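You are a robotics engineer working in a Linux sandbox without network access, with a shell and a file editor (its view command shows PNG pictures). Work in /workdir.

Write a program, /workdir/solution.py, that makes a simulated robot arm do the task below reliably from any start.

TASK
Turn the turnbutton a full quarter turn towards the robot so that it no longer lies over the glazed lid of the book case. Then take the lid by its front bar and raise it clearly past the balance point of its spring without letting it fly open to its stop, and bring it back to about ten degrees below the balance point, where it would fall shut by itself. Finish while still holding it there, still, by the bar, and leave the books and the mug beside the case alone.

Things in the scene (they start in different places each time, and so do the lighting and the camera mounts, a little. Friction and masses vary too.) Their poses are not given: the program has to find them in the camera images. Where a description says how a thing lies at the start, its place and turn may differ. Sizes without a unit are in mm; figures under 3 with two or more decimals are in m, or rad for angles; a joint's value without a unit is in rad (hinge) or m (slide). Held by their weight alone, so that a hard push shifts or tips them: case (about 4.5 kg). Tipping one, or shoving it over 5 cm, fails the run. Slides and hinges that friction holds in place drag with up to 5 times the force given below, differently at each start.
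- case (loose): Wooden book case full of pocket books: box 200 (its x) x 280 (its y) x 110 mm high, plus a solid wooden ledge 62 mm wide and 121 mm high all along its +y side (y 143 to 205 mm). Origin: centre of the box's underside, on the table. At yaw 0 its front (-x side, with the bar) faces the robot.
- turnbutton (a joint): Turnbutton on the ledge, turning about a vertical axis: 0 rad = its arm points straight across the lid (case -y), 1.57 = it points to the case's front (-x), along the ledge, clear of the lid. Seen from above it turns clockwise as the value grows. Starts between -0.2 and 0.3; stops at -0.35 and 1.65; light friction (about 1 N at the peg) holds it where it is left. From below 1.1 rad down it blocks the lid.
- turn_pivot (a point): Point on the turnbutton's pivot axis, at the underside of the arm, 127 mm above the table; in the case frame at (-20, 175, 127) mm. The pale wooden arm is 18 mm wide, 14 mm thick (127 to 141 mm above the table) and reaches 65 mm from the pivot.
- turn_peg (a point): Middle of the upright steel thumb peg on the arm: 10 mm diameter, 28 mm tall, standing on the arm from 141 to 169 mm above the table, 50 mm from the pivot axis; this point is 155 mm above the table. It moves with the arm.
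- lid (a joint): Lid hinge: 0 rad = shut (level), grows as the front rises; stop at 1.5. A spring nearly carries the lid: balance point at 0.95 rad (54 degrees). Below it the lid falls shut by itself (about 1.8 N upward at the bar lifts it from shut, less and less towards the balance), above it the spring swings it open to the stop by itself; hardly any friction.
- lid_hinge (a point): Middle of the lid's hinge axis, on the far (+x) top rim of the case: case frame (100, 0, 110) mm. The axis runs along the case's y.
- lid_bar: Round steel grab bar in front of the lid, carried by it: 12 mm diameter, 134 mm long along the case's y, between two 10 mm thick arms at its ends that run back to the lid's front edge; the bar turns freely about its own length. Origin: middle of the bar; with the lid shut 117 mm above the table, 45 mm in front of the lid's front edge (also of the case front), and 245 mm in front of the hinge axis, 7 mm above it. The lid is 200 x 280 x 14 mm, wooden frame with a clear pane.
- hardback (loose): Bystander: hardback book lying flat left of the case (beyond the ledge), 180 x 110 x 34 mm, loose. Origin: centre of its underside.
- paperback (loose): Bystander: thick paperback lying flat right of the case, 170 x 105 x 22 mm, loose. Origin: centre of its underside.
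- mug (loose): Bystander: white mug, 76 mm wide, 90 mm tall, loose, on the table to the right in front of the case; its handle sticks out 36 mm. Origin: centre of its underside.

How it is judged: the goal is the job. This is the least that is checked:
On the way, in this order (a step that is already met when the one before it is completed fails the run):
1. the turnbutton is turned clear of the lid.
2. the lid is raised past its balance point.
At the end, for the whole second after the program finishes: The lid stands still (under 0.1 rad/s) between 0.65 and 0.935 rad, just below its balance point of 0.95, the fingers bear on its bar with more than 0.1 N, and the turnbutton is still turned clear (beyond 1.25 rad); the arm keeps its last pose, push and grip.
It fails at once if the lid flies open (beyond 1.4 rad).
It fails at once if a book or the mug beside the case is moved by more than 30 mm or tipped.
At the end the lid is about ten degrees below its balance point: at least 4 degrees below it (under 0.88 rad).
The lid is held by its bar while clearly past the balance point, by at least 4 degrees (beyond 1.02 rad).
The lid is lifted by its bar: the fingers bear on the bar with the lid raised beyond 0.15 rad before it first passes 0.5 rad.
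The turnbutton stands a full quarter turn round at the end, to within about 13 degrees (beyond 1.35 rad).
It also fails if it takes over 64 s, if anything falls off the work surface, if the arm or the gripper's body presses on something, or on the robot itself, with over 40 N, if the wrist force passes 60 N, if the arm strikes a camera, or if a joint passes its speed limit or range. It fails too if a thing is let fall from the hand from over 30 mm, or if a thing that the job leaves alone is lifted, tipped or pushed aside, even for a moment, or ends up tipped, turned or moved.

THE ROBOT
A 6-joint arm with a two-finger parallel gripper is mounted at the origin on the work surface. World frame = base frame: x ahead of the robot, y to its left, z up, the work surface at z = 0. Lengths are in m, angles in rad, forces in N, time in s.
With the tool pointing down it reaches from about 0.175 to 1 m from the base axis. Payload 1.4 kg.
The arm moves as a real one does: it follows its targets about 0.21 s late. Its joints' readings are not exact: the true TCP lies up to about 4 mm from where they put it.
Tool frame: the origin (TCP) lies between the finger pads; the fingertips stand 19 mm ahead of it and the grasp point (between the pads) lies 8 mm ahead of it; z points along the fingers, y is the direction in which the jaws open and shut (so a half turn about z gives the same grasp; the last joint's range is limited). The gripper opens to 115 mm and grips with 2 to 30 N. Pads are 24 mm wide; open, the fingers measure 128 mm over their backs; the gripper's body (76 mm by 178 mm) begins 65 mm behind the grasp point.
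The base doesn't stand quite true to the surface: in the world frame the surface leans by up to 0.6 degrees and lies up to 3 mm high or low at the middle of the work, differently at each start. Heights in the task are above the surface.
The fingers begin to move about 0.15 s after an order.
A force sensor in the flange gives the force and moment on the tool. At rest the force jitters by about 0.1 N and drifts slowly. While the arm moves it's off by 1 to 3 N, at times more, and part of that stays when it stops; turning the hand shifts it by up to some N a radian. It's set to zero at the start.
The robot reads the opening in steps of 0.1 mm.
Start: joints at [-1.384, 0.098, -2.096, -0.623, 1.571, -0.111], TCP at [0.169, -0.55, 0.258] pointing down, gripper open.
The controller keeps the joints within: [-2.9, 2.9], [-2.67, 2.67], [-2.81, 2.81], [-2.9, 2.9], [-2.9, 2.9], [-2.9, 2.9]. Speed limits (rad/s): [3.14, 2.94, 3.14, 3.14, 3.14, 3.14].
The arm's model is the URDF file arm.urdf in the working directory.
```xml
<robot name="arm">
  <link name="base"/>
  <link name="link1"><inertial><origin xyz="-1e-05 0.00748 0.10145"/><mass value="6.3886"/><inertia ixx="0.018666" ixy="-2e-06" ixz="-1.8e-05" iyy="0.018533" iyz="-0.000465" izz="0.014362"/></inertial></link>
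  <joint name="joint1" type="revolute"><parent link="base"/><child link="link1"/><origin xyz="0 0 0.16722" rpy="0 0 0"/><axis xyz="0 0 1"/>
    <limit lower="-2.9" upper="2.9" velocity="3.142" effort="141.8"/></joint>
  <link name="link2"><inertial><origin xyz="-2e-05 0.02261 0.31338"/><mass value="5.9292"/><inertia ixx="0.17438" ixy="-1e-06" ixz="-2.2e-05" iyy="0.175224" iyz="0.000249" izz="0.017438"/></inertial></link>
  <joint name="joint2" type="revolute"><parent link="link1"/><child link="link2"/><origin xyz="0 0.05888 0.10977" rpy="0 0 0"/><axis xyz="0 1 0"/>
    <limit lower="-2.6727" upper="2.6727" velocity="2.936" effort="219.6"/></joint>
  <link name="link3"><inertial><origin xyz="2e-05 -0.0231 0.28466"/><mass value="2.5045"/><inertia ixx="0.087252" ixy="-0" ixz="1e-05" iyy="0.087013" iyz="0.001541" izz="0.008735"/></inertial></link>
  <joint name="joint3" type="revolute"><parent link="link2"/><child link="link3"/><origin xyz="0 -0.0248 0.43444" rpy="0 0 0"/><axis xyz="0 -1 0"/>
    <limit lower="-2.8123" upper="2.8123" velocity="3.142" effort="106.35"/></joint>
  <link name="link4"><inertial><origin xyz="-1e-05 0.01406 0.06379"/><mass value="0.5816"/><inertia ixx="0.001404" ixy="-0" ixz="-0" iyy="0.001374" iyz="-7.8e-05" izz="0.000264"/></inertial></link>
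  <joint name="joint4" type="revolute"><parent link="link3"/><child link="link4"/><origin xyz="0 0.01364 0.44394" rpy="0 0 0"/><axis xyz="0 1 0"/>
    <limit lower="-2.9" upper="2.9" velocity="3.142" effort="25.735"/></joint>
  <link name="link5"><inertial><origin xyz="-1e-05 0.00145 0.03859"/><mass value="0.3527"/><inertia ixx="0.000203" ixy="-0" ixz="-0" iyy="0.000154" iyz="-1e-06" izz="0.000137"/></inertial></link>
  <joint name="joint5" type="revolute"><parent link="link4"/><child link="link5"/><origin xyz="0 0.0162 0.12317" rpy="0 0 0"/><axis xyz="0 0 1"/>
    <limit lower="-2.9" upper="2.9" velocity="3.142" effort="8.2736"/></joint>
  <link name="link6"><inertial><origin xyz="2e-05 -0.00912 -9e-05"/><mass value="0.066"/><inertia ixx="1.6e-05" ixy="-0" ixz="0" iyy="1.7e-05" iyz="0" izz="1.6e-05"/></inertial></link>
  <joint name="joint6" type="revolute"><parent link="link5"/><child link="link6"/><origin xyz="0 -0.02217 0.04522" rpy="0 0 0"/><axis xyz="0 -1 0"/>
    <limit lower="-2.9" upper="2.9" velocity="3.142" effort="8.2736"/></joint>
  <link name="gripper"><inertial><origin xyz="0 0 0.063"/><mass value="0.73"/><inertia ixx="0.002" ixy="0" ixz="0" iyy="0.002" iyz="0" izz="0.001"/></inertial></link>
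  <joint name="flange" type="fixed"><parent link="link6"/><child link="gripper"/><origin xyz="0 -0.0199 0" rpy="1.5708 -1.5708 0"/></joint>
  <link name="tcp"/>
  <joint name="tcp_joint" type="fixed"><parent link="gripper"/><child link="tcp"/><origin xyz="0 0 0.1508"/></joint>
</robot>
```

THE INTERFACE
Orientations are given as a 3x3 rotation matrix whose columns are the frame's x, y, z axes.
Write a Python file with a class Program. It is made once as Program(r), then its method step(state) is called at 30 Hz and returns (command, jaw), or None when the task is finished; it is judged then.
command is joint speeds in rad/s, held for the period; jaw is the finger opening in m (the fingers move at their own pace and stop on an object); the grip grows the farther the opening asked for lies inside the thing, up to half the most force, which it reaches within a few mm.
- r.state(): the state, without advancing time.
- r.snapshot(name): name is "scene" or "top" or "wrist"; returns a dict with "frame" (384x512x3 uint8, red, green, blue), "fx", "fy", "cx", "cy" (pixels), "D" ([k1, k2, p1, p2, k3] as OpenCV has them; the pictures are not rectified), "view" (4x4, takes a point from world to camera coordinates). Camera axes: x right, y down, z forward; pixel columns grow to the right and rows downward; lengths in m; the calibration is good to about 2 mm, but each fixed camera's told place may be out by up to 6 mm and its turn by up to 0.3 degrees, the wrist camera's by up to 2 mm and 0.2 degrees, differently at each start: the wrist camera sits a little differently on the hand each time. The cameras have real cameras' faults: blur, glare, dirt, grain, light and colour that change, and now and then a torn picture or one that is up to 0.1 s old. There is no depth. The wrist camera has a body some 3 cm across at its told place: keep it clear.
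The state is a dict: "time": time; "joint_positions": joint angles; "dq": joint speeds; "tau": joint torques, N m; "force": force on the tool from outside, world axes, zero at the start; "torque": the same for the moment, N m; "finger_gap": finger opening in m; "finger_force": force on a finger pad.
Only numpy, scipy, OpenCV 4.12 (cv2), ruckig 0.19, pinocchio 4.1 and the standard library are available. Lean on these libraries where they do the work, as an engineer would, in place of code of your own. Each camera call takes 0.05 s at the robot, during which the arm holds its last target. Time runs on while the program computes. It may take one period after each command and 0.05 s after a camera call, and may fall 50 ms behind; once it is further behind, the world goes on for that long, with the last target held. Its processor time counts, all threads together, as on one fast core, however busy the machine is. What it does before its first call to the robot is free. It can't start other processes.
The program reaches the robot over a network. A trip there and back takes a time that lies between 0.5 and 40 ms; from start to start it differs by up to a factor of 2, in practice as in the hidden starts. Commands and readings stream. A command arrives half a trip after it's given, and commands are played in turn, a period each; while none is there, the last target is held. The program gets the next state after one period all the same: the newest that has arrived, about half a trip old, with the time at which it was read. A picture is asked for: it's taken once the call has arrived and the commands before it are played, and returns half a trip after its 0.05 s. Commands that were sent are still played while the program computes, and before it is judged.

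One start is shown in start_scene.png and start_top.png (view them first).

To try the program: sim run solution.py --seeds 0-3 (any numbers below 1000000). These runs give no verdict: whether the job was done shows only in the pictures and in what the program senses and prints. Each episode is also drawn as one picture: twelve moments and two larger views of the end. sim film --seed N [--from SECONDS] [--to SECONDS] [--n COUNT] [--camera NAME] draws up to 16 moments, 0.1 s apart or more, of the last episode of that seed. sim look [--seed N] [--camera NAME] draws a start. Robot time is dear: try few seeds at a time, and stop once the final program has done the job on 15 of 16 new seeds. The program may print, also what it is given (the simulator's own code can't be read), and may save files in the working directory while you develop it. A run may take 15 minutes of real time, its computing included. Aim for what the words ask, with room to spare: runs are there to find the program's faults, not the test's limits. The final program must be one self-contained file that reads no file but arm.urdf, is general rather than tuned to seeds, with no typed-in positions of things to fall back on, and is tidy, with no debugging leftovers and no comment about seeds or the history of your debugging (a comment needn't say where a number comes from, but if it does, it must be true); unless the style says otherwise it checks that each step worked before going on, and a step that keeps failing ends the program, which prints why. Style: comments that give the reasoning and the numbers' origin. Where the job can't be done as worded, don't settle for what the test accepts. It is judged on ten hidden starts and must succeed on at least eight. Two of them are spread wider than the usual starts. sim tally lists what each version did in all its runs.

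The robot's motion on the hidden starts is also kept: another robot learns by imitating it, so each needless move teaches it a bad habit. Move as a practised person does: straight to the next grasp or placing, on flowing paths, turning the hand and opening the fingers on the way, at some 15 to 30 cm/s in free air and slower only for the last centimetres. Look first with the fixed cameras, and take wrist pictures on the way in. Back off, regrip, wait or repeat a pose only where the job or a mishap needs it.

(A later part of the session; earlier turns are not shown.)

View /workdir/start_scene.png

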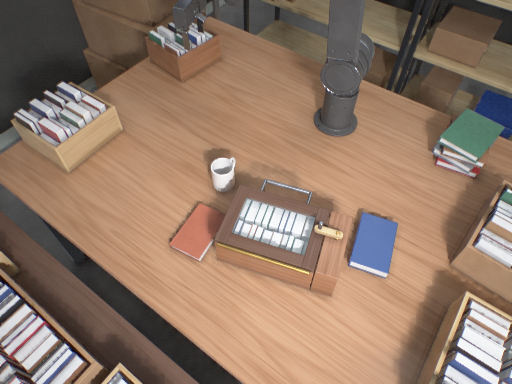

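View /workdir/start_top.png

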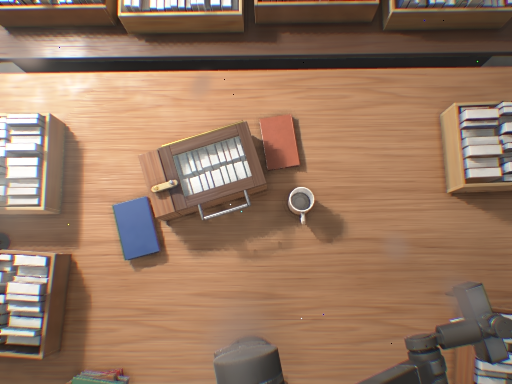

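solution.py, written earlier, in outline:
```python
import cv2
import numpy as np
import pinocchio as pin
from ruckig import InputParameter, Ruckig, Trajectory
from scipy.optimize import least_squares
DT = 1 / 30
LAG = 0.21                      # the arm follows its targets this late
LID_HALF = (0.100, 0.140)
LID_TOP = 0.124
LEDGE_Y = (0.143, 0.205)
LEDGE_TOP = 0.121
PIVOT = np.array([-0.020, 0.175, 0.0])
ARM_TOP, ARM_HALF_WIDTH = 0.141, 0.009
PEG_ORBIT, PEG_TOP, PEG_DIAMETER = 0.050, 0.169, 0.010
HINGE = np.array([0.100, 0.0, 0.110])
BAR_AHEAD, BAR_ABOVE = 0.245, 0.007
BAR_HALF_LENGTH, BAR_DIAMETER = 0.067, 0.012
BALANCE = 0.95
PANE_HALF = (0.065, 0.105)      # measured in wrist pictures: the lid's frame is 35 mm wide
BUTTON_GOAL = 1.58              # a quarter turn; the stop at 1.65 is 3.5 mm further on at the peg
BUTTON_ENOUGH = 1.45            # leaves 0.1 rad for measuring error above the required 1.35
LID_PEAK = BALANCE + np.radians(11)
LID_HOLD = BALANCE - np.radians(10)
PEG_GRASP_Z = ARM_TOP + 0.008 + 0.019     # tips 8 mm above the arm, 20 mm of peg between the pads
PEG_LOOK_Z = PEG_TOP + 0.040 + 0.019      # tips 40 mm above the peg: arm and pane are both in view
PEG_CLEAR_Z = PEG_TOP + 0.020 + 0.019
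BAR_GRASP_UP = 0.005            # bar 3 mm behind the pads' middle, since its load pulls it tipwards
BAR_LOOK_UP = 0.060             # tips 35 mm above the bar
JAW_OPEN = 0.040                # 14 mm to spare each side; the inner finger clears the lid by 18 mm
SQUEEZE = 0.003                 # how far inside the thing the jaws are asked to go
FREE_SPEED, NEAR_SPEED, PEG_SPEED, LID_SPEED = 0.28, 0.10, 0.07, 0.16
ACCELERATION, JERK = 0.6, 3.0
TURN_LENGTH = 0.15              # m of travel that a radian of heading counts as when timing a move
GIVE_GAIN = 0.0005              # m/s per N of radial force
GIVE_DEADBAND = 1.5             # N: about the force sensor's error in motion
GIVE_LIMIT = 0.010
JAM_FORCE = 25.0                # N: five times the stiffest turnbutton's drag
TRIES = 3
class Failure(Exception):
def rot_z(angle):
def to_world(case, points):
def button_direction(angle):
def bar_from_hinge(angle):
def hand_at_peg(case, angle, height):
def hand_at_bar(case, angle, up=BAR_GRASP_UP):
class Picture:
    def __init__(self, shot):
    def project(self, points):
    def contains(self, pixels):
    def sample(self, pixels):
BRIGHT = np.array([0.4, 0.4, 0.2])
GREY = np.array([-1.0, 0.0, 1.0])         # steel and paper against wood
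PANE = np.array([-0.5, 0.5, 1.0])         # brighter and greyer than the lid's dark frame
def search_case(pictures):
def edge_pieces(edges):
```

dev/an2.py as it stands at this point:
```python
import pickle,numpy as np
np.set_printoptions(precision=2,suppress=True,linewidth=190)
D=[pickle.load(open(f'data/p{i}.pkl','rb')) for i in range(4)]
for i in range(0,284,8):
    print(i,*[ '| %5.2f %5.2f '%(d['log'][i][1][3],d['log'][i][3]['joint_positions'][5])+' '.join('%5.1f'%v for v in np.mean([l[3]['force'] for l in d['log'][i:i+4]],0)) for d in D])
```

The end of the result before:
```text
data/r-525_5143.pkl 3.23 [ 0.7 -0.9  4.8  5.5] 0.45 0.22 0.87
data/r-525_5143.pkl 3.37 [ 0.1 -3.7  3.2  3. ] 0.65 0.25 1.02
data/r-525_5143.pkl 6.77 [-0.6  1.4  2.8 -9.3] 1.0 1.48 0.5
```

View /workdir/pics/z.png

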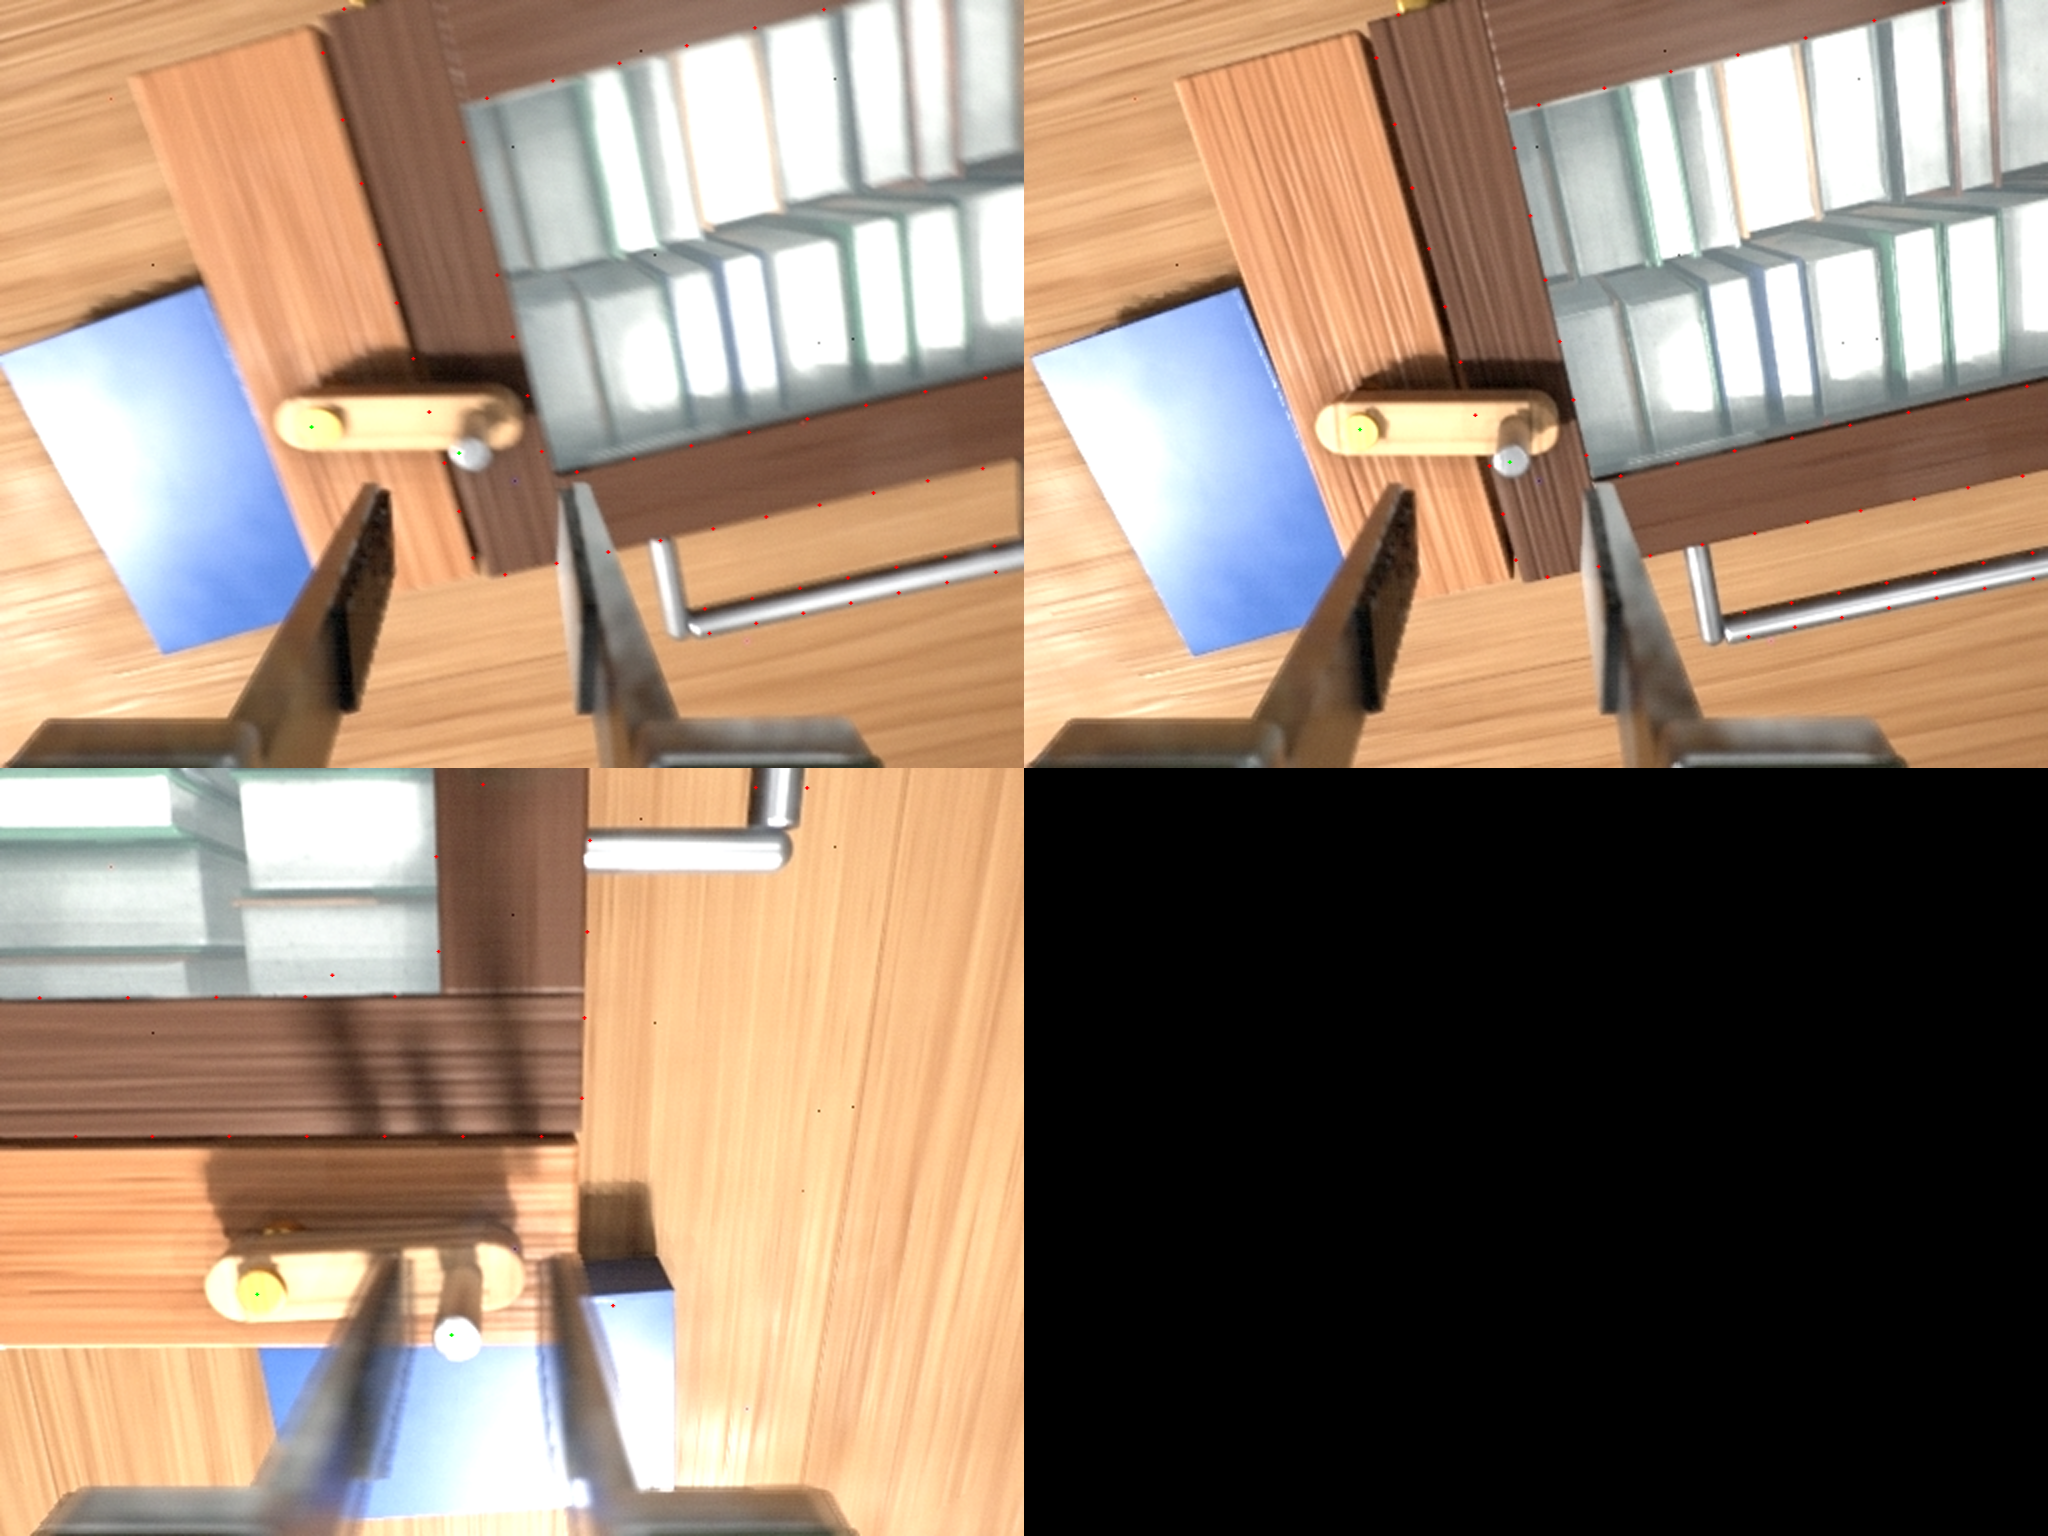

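```bash
cd /workdir; sim tally | tail -4; cat > dev/an3.py <<'E'
import pickle,sys,glob,os,numpy as np
sys.path.insert(0,'.')
from solution import *
np.set_printoptions(precision=1,suppress=True,linewidth=190,floatmode='fixed')
f=max(glob.glob('data/r*'),key=os.path.getmtime)
L=pickle.load(open(f,'rb'))['log']
for l in L[::3]:
    c=l['case'];loc=lambda p:rot_z(-c[3])@(p[:3]-c[:3])
    if 4.5<l['t']<6.8:
        o=[]
        for p in (l['tgt'],l['hand']):
            v=loc(p)-PIVOT;o+=['r %.1f a %.3f z %.1f |'%(np.hypot(*v[:2])*1000,np.arctan2(-v[0],-v[1]),v[2]*1000)]
        print('%.2f'%l['t'],*o,rot_z(-l['hand'][3])@l['f'],l['st']['dq'].round(2)*100)
    if l['t']>9.8:
        o=[]
        for p in (l['tgt'],l['hand']):
            v=loc(p)-HINGE-[0,0,BAR_GRASP_UP];o+=['r %.1f a %.3f y %.1f |'%(np.hypot(v[0],v[2])*1000,np.arctan2(v[2],-v[0]),v[1]*1000)]
        print('%.2f'%l['t'],*o,l['f'],l['st']['dq']*100)
E
python3 dev/an3.py
cat > dev/res.py <<'E'
import pickle,sys,cv2,numpy as np
sys.path.insert(0,'.')
from solution import *
np.set_printoptions(precision=1,suppress=True,linewidth=190,floatmode='fixed')
E=PANE_OUTLINE+BAR_SIDES+outline(*LID_HALF,LID_TOP,-BRIGHT)
for i in range(4):
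    d=pickle.load(open(f'data/p{i}.pkl','rb'));r,s=search_case([Picture(x) for x in d['fixed']])
    for k in (3,7,9):
        p=Picture(d['shots'][k]);x,a=fit_case(p,r,.01);x,a=fit_case(p,x,.01);o=[]
        for e in E:
            pts,seen,n=find_edges(p,x,edge_pieces([e]),.004)
            if len(pts)<2: o.append(np.nan);continue
            left=np.cross([0,0,1],np.subtract(e[1],e[0]));left/=np.linalg.norm(left)
            u=p.project(to_world(x,pts));v=p.project(to_world(x,pts+left*.001))-u
            o.append(np.median(np.sum((seen-u)*n,1)/np.sum(v*n,1)))
        print(k,np.array(o),round(x[2]*1000,1))
E
echo "pane +x +y -x -y | bar | lid +x +y -x -y (mm inward)"; python3 dev/res.py
```

```text
version 2, dev/grab.py: 11 runs, on seeds 1-11; peak wrist force 0 N, highest fall 0 mm, largest shift of a thing to be left alone 0 mm
version 3, dev/probe.py: 4 runs, on seeds 0,5,9,11; peak wrist force 1 N, highest fall 0 mm, largest shift of a thing to be left alone 0 mm
version 4, dev/logged.py: 1 runs, on seeds 0; peak wrist force 16 N, highest fall 0 mm, largest shift of a thing to be left alone 0 mm
The program as it stands hasn't run.
4.53 r 50.0 a 0.245 z 168.0 | r 49.7 a 0.227 z 169.8 | [-0.3 -0.0  0.3] [-0.0  1.0 -0.0 -3.0  0.0  0.0]
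4.63 r 50.0 a 0.245 z 168.0 | r 49.7 a 0.222 z 169.9 | [-0.1 -0.1  0.3] [-0.0  0.0 -0.0 -1.0 -0.0  0.0]
4.73 r 50.0 a 0.245 z 168.0 | r 49.7 a 0.223 z 169.7 | [0.1 0.2 0.2] [ 0.0  0.0 -0.0 -0.0  0.0 -0.0]
4.83 r 50.0 a 0.245 z 168.0 | r 49.7 a 0.222 z 169.5 | [-1.6 -0.5  2.4] [-0.0  0.0  0.0 -0.0 -0.0  0.0]
4.93 r 50.0 a 0.253 z 168.0 | r 49.7 a 0.222 z 169.5 | [-2.3 -1.2  3.6] [ 0.0  0.0  0.0 -0.0 -0.0  1.0]
5.03 r 50.0 a 0.287 z 168.0 | r 49.7 a 0.222 z 169.5 | [-1.6 -0.8  4.4] [ 0.0  0.0 -0.0 -0.0  0.0  5.0]
5.13 r 50.0 a 0.361 z 168.0 | r 49.8 a 0.224 z 169.4 | [0.6 0.1 5.5] [-0.0 -0.0 -1.0 -3.0  0.0 22.0]
5.23 r 50.0 a 0.472 z 168.0 | r 49.8 a 0.242 z 169.3 | [0.6 1.8 6.4] [ 0.0 -3.0 -5.0 -1.0  1.0 49.0]
5.33 r 50.0 a 0.607 z 168.0 | r 49.7 a 0.302 z 169.3 | [0.7 0.9 6.8] [ 2.0 -7.0 -9.0 -2.0 -0.0 83.0]
5.43 r 50.0 a 0.747 z 168.0 | r 49.6 a 0.399 z 169.3 | [2.2 1.2 7.3] [  4.0  -9.0 -12.0  -3.0  -0.0 112.0]
5.53 r 50.0 a 0.887 z 168.0 | r 49.4 a 0.520 z 169.3 | [ 1.8 -0.4  6.6] [  6.0 -10.0 -13.0  -3.0  -1.0 130.0]
5.63 r 50.0 a 1.027 z 168.0 | r 49.2 a 0.652 z 169.3 | [ 2.1 -1.7  7.4] [  7.0  -9.0 -12.0  -3.0  -1.0 140.0]
5.73 r 50.0 a 1.167 z 168.0 | r 49.0 a 0.789 z 169.3 | [ 1.9 -2.1  9.6] [  9.0  -8.0 -10.0  -2.0  -1.0 145.0]
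5.83 r 50.1 a 1.304 z 168.0 | r 48.9 a 0.924 z 169.3 | [ 2.6 -2.2  7.9] [ 10.0  -6.0  -8.0  -3.0  -1.0 147.0]
5.93 r 50.2 a 1.425 z 168.0 | r 48.8 a 1.060 z 169.3 | [ 3.0 -6.7 11.3] [ 11.0  -5.0  -6.0  -1.0  -0.0 147.0]
6.03 r 50.6 a 1.511 z 168.0 | r 48.7 a 1.197 z 169.2 | [ 3.3 -9.4 12.6] [ 11.0  -3.0  -4.0  -0.0   0.0 138.0]
6.13 r 50.9 a 1.557 z 168.0 | r 48.7 a 1.322 z 169.2 | [ 3.5 -7.7 12.3] [ 10.0  -1.0  -2.0  -0.0   0.0 115.0]
6.23 r 51.1 a 1.571 z 168.0 | r 48.7 a 1.421 z 169.3 | [ 3.1 -5.6 10.8] [ 7.0 -0.0 -0.0 -1.0  0.0 82.0]
6.33 r 51.2 a 1.572 z 168.0 | r 48.7 a 1.485 z 169.3 | [ 3.5 -2.1  7.5] [ 4.0  0.0 -0.0 -1.0  0.0 47.0]
6.43 r 51.2 a 1.572 z 168.0 | r 48.7 a 1.517 z 169.4 | [2.5 2.1 5.3] [ 2.0  0.0  0.0 -1.0  0.0 23.0]
6.53 r 51.2 a 1.572 z 168.0 | r 48.7 a 1.530 z 169.4 | [2.5 3.3 3.7] [ 1.0 -0.0 -0.0 -0.0  1.0 10.0]
6.63 r 51.2 a 1.572 z 168.0 | r 48.8 a 1.541 z 169.4 | [2.1 4.5 3.1] [ 1.0 -0.0 -1.0  1.0  4.0  5.0]
6.73 r 51.2 a 1.572 z 168.0 | r 51.1 a 1.562 z 167.5 | [ 0.2  0.0 -0.3] [ 1.0 -0.0 -3.0  0.0 -0.0  2.0]
9.83 r 245.1 a 0.029 y 0.0 | r 243.9 a 0.036 y -0.4 | [0.0 0.0 1.1] [-0.1  0.6 -0.2 -1.5  0.1  0.0]
9.93 r 245.1 a 0.029 y -0.0 | r 243.9 a 0.035 y -0.4 | [-1.0  0.3  2.6] [-0.0  0.5  0.1 -0.2  0.0  0.1]
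10.03 r 245.1 a 0.038 y 0.0 | r 243.9 a 0.034 y -0.4 | [-1.1  0.1  3.5] [-0.0  0.1 -0.1  0.0 -0.1 -0.1]
10.13 r 245.1 a 0.067 y 0.0 | r 243.9 a 0.034 y -0.4 | [ 0.5 -0.2  3.5] [-0.1 -1.0  0.5  2.4  0.2 -0.1]
10.23 r 244.8 a 0.118 y 0.0 | r 244.0 a 0.040 y -0.4 | [ 7.9 -1.8 -2.7] [  0.0 -10.6   2.6  15.3   0.2  -0.0]
10.33 r 244.5 a 0.181 y 0.0 | r 244.0 a 0.063 y -0.4 | [ 7.4 -1.7 -3.1] [ -0.0 -23.6   5.4  30.7   0.3   0.5]
10.43 r 244.3 a 0.247 y -0.0 | r 244.1 a 0.105 y -0.5 | [ 5.3 -0.2 -1.7] [  0.5 -32.8   9.6  43.7   0.3   1.2]
10.53 r 244.2 a 0.312 y 0.0 | r 244.2 a 0.159 y -0.6 | [ 1.3 -1.1 -2.9] [  1.5 -35.0  14.1  50.0  -0.5   1.8]
10.63 r 244.2 a 0.378 y 0.0 | r 244.3 a 0.219 y -0.6 | [-0.7 -0.3 -2.7] [  2.3 -32.1  18.1  51.1  -0.7   2.2]
10.73 r 244.3 a 0.443 y 0.0 | r 244.4 a 0.281 y -0.7 | [-4.1 -0.5 -1.0] [  2.9 -27.3  21.9  50.5  -0.6   3.0]
10.83 r 244.6 a 0.509 y 0.0 | r 244.5 a 0.343 y -0.7 | [-8.7 -0.7 -0.3] [  3.4 -21.9  25.3  48.3  -0.6   3.3]
10.93 r 245.0 a 0.574 y 0.0 | r 244.6 a 0.406 y -0.8 | [-12.3   1.3   0.5] [  4.0 -16.5  28.1  45.8  -0.5   3.8]
11.03 r 245.6 a 0.639 y 0.0 | r 244.7 a 0.471 y -0.8 | [-14.3   0.1   4.3] [  4.2 -11.6  31.0  42.4  -0.2   4.2]
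11.13 r 246.2 a 0.703 y 0.0 | r 244.7 a 0.538 y -0.9 | [-11.7  -0.0   3.1] [ 4.9 -6.7 34.0 38.6  0.2  4.6]
11.23 r 246.6 a 0.768 y 0.0 | r 244.9 a 0.607 y -1.0 | [-9.4  1.1  3.3] [ 5.1 -1.9 36.0 35.1  0.7  5.0]
11.33 r 246.7 a 0.833 y 0.0 | r 245.3 a 0.677 y -1.0 | [ 2.1 -1.2 -4.1] [ 5.2  2.2 37.5 29.9  1.8  5.1]
11.43 r 246.3 a 0.898 y 0.0 | r 245.7 a 0.745 y -0.9 | [ 7.2 -1.7 -7.8] [ 5.6  8.1 38.5 31.9 -0.2  5.5]
11.53 r 246.0 a 0.963 y -0.0 | r 245.8 a 0.808 y -1.0 | [ 0.8 -1.1 -3.4] [ 5.8 12.1 40.1 28.7 -0.4  5.8]
11.63 r 246.0 a 1.028 y 0.0 | r 245.9 a 0.874 y -1.0 | [-0.0  0.4  0.6] [ 6.1 15.5 42.2 25.5  0.0  6.0]
11.73 r 245.9 a 1.090 y 0.0 | r 246.1 a 0.941 y -1.0 | [-2.0 -0.2  0.2] [ 6.1 18.6 42.9 23.1  0.2  5.9]
11.83 r 245.9 a 1.137 y 0.0 | r 246.2 a 1.007 y -1.0 | [-1.1  1.1  1.8] [ 5.9 20.9 42.4 20.7  0.0  5.7]
11.93 r 246.0 a 1.162 y 0.0 | r 246.4 a 1.068 y -1.0 | [-1.4  1.2  2.4] [ 5.1 20.3 37.8 16.6  0.2  4.9]
12.03 r 246.0 a 1.168 y 0.0 | r 246.5 a 1.118 y -1.0 | [-0.5  2.1  2.1] [ 3.9 15.8 27.2 11.2 -0.0  3.7]
12.13 r 246.1 a 1.169 y 0.0 | r 246.6 a 1.148 y -1.0 | [-1.9  1.1  2.8] [ 2.2  8.5 14.5  6.3 -0.7  2.1]
12.23 r 246.2 a 1.164 y -0.0 | r 246.6 a 1.161 y -1.0 | [-0.4 -0.3  2.7] [ 0.9  3.1  5.4  3.1 -0.9  1.0]
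12.33 r 246.2 a 1.143 y -0.0 | r 246.7 a 1.164 y -0.9 | [-0.0 -1.9  2.2] [ 0.1  0.1  0.6  0.9 -0.2  0.1]
12.43 r 246.3 a 1.099 y -0.0 | r 246.6 a 1.162 y -0.9 | [-1.1 -2.9  4.1] [-0.1 -2.6 -4.2 -1.6 -1.3  0.0]
12.53 r 246.5 a 1.039 y -0.0 | r 246.6 a 1.147 y -0.8 | [-0.5 -5.9  4.1] [ -2.4 -11.0 -19.1  -8.7  -0.5  -2.5]
12.63 r 246.7 a 0.974 y -0.0 | r 246.5 a 1.109 y -0.8 | [-0.8 -6.7  3.8] [ -4.1 -17.8 -31.3 -12.6  -0.2  -4.2]
12.73 r 246.8 a 0.910 y -0.0 | r 246.4 a 1.055 y -0.8 | [ 0.2 -7.6  2.3] [ -5.3 -20.8 -38.9 -17.3  -0.3  -5.1]
12.83 r 246.8 a 0.855 y -0.0 | r 246.2 a 0.994 y -0.8 | [-0.7 -6.5  1.3] [ -5.8 -20.0 -41.3 -20.0  -0.3  -5.5]
12.93 r 246.8 a 0.819 y -0.0 | r 246.1 a 0.930 y -0.8 | [ 1.1 -8.1 -1.1] [ -5.6 -16.9 -39.1 -20.7  -0.4  -5.2]
13.03 r 246.7 a 0.806 y -0.0 | r 246.0 a 0.873 y -0.7 | [ 2.3 -7.6 -3.0] [ -4.2 -11.8 -31.1 -17.1   0.1  -4.0]
13.13 r 246.5 a 0.804 y -0.0 | r 246.0 a 0.832 y -0.2 | [ 3.0 -5.4 -4.2] [ -2.5  -6.6 -19.0 -11.5   0.6  -2.5]
13.23 r 246.3 a 0.804 y -0.0 | r 246.1 a 0.810 y -0.0 | [ 3.2 -5.0 -4.3] [-1.1 -2.7 -8.4 -6.4  0.1 -1.3]
13.33 r 246.1 a 0.804 y -0.0 | r 246.0 a 0.803 y -0.0 | [ 2.5 -5.3 -3.3] [-0.3 -0.8 -2.9 -2.8  0.0 -0.5]
13.43 r 246.1 a 0.804 y -0.0 | r 246.0 a 0.801 y -0.0 | [ 0.8 -5.1 -1.6] [-0.1 -0.3 -0.9 -1.2  0.2 -0.2]
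13.53 r 246.1 a 0.804 y -0.0 | r 246.0 a 0.800 y -0.0 | [ 0.3 -5.1 -0.3] [-0.0 -0.1 -0.5 -0.4 -0.0 -0.0]
pane +x +y -x -y | bar | lid +x +y -x -y (mm inward)
3 [ 0.8 -0.1  1.7  nan  1.5 -0.7 -0.2 -3.4 -0.3  nan] 4.5
7 [ 0.1  0.1  0.4  nan  nan  nan  nan -3.5 -0.1 -2.4] 1.1
9 [ nan -0.1  0.0  0.0  1.5  0.4  nan  nan -3.2  nan] 1.0
3 [ 0.2  0.3  1.7  nan -0.3 -2.0 -2.1 -3.1 -1.2  nan] -0.6
7 [ 0.0  0.3  0.8  nan  nan  nan  nan -3.2 -0.3  2.5] -3.7
9 [ nan  0.1  0.3  0.0  0.1  0.0  nan  nan -2.9  nan] -3.1
3 [ 0.6  0.0  1.5  nan  1.1 -0.4 -0.1 -3.5  0.0  nan] -1.3
7 [ 0.1  0.1  0.4  nan  1.6 -0.1  nan -3.3  0.0  1.2] -5.8
9 [ nan  0.1  0.1  0.0  1.3  0.4  nan  nan -3.2  nan] -6.1
3 [ 0.5  0.1  0.5  nan  1.6 -2.7 -1.7 -3.6  0.5  nan] -3.2
7 [ 0.0  0.1  0.7  nan  nan  nan  nan -3.3  0.0  2.4] -1.9
9 [ nan  0.0  0.1  0.3 -0.1 -0.4  nan  nan -2.8  nan] -2.9
```

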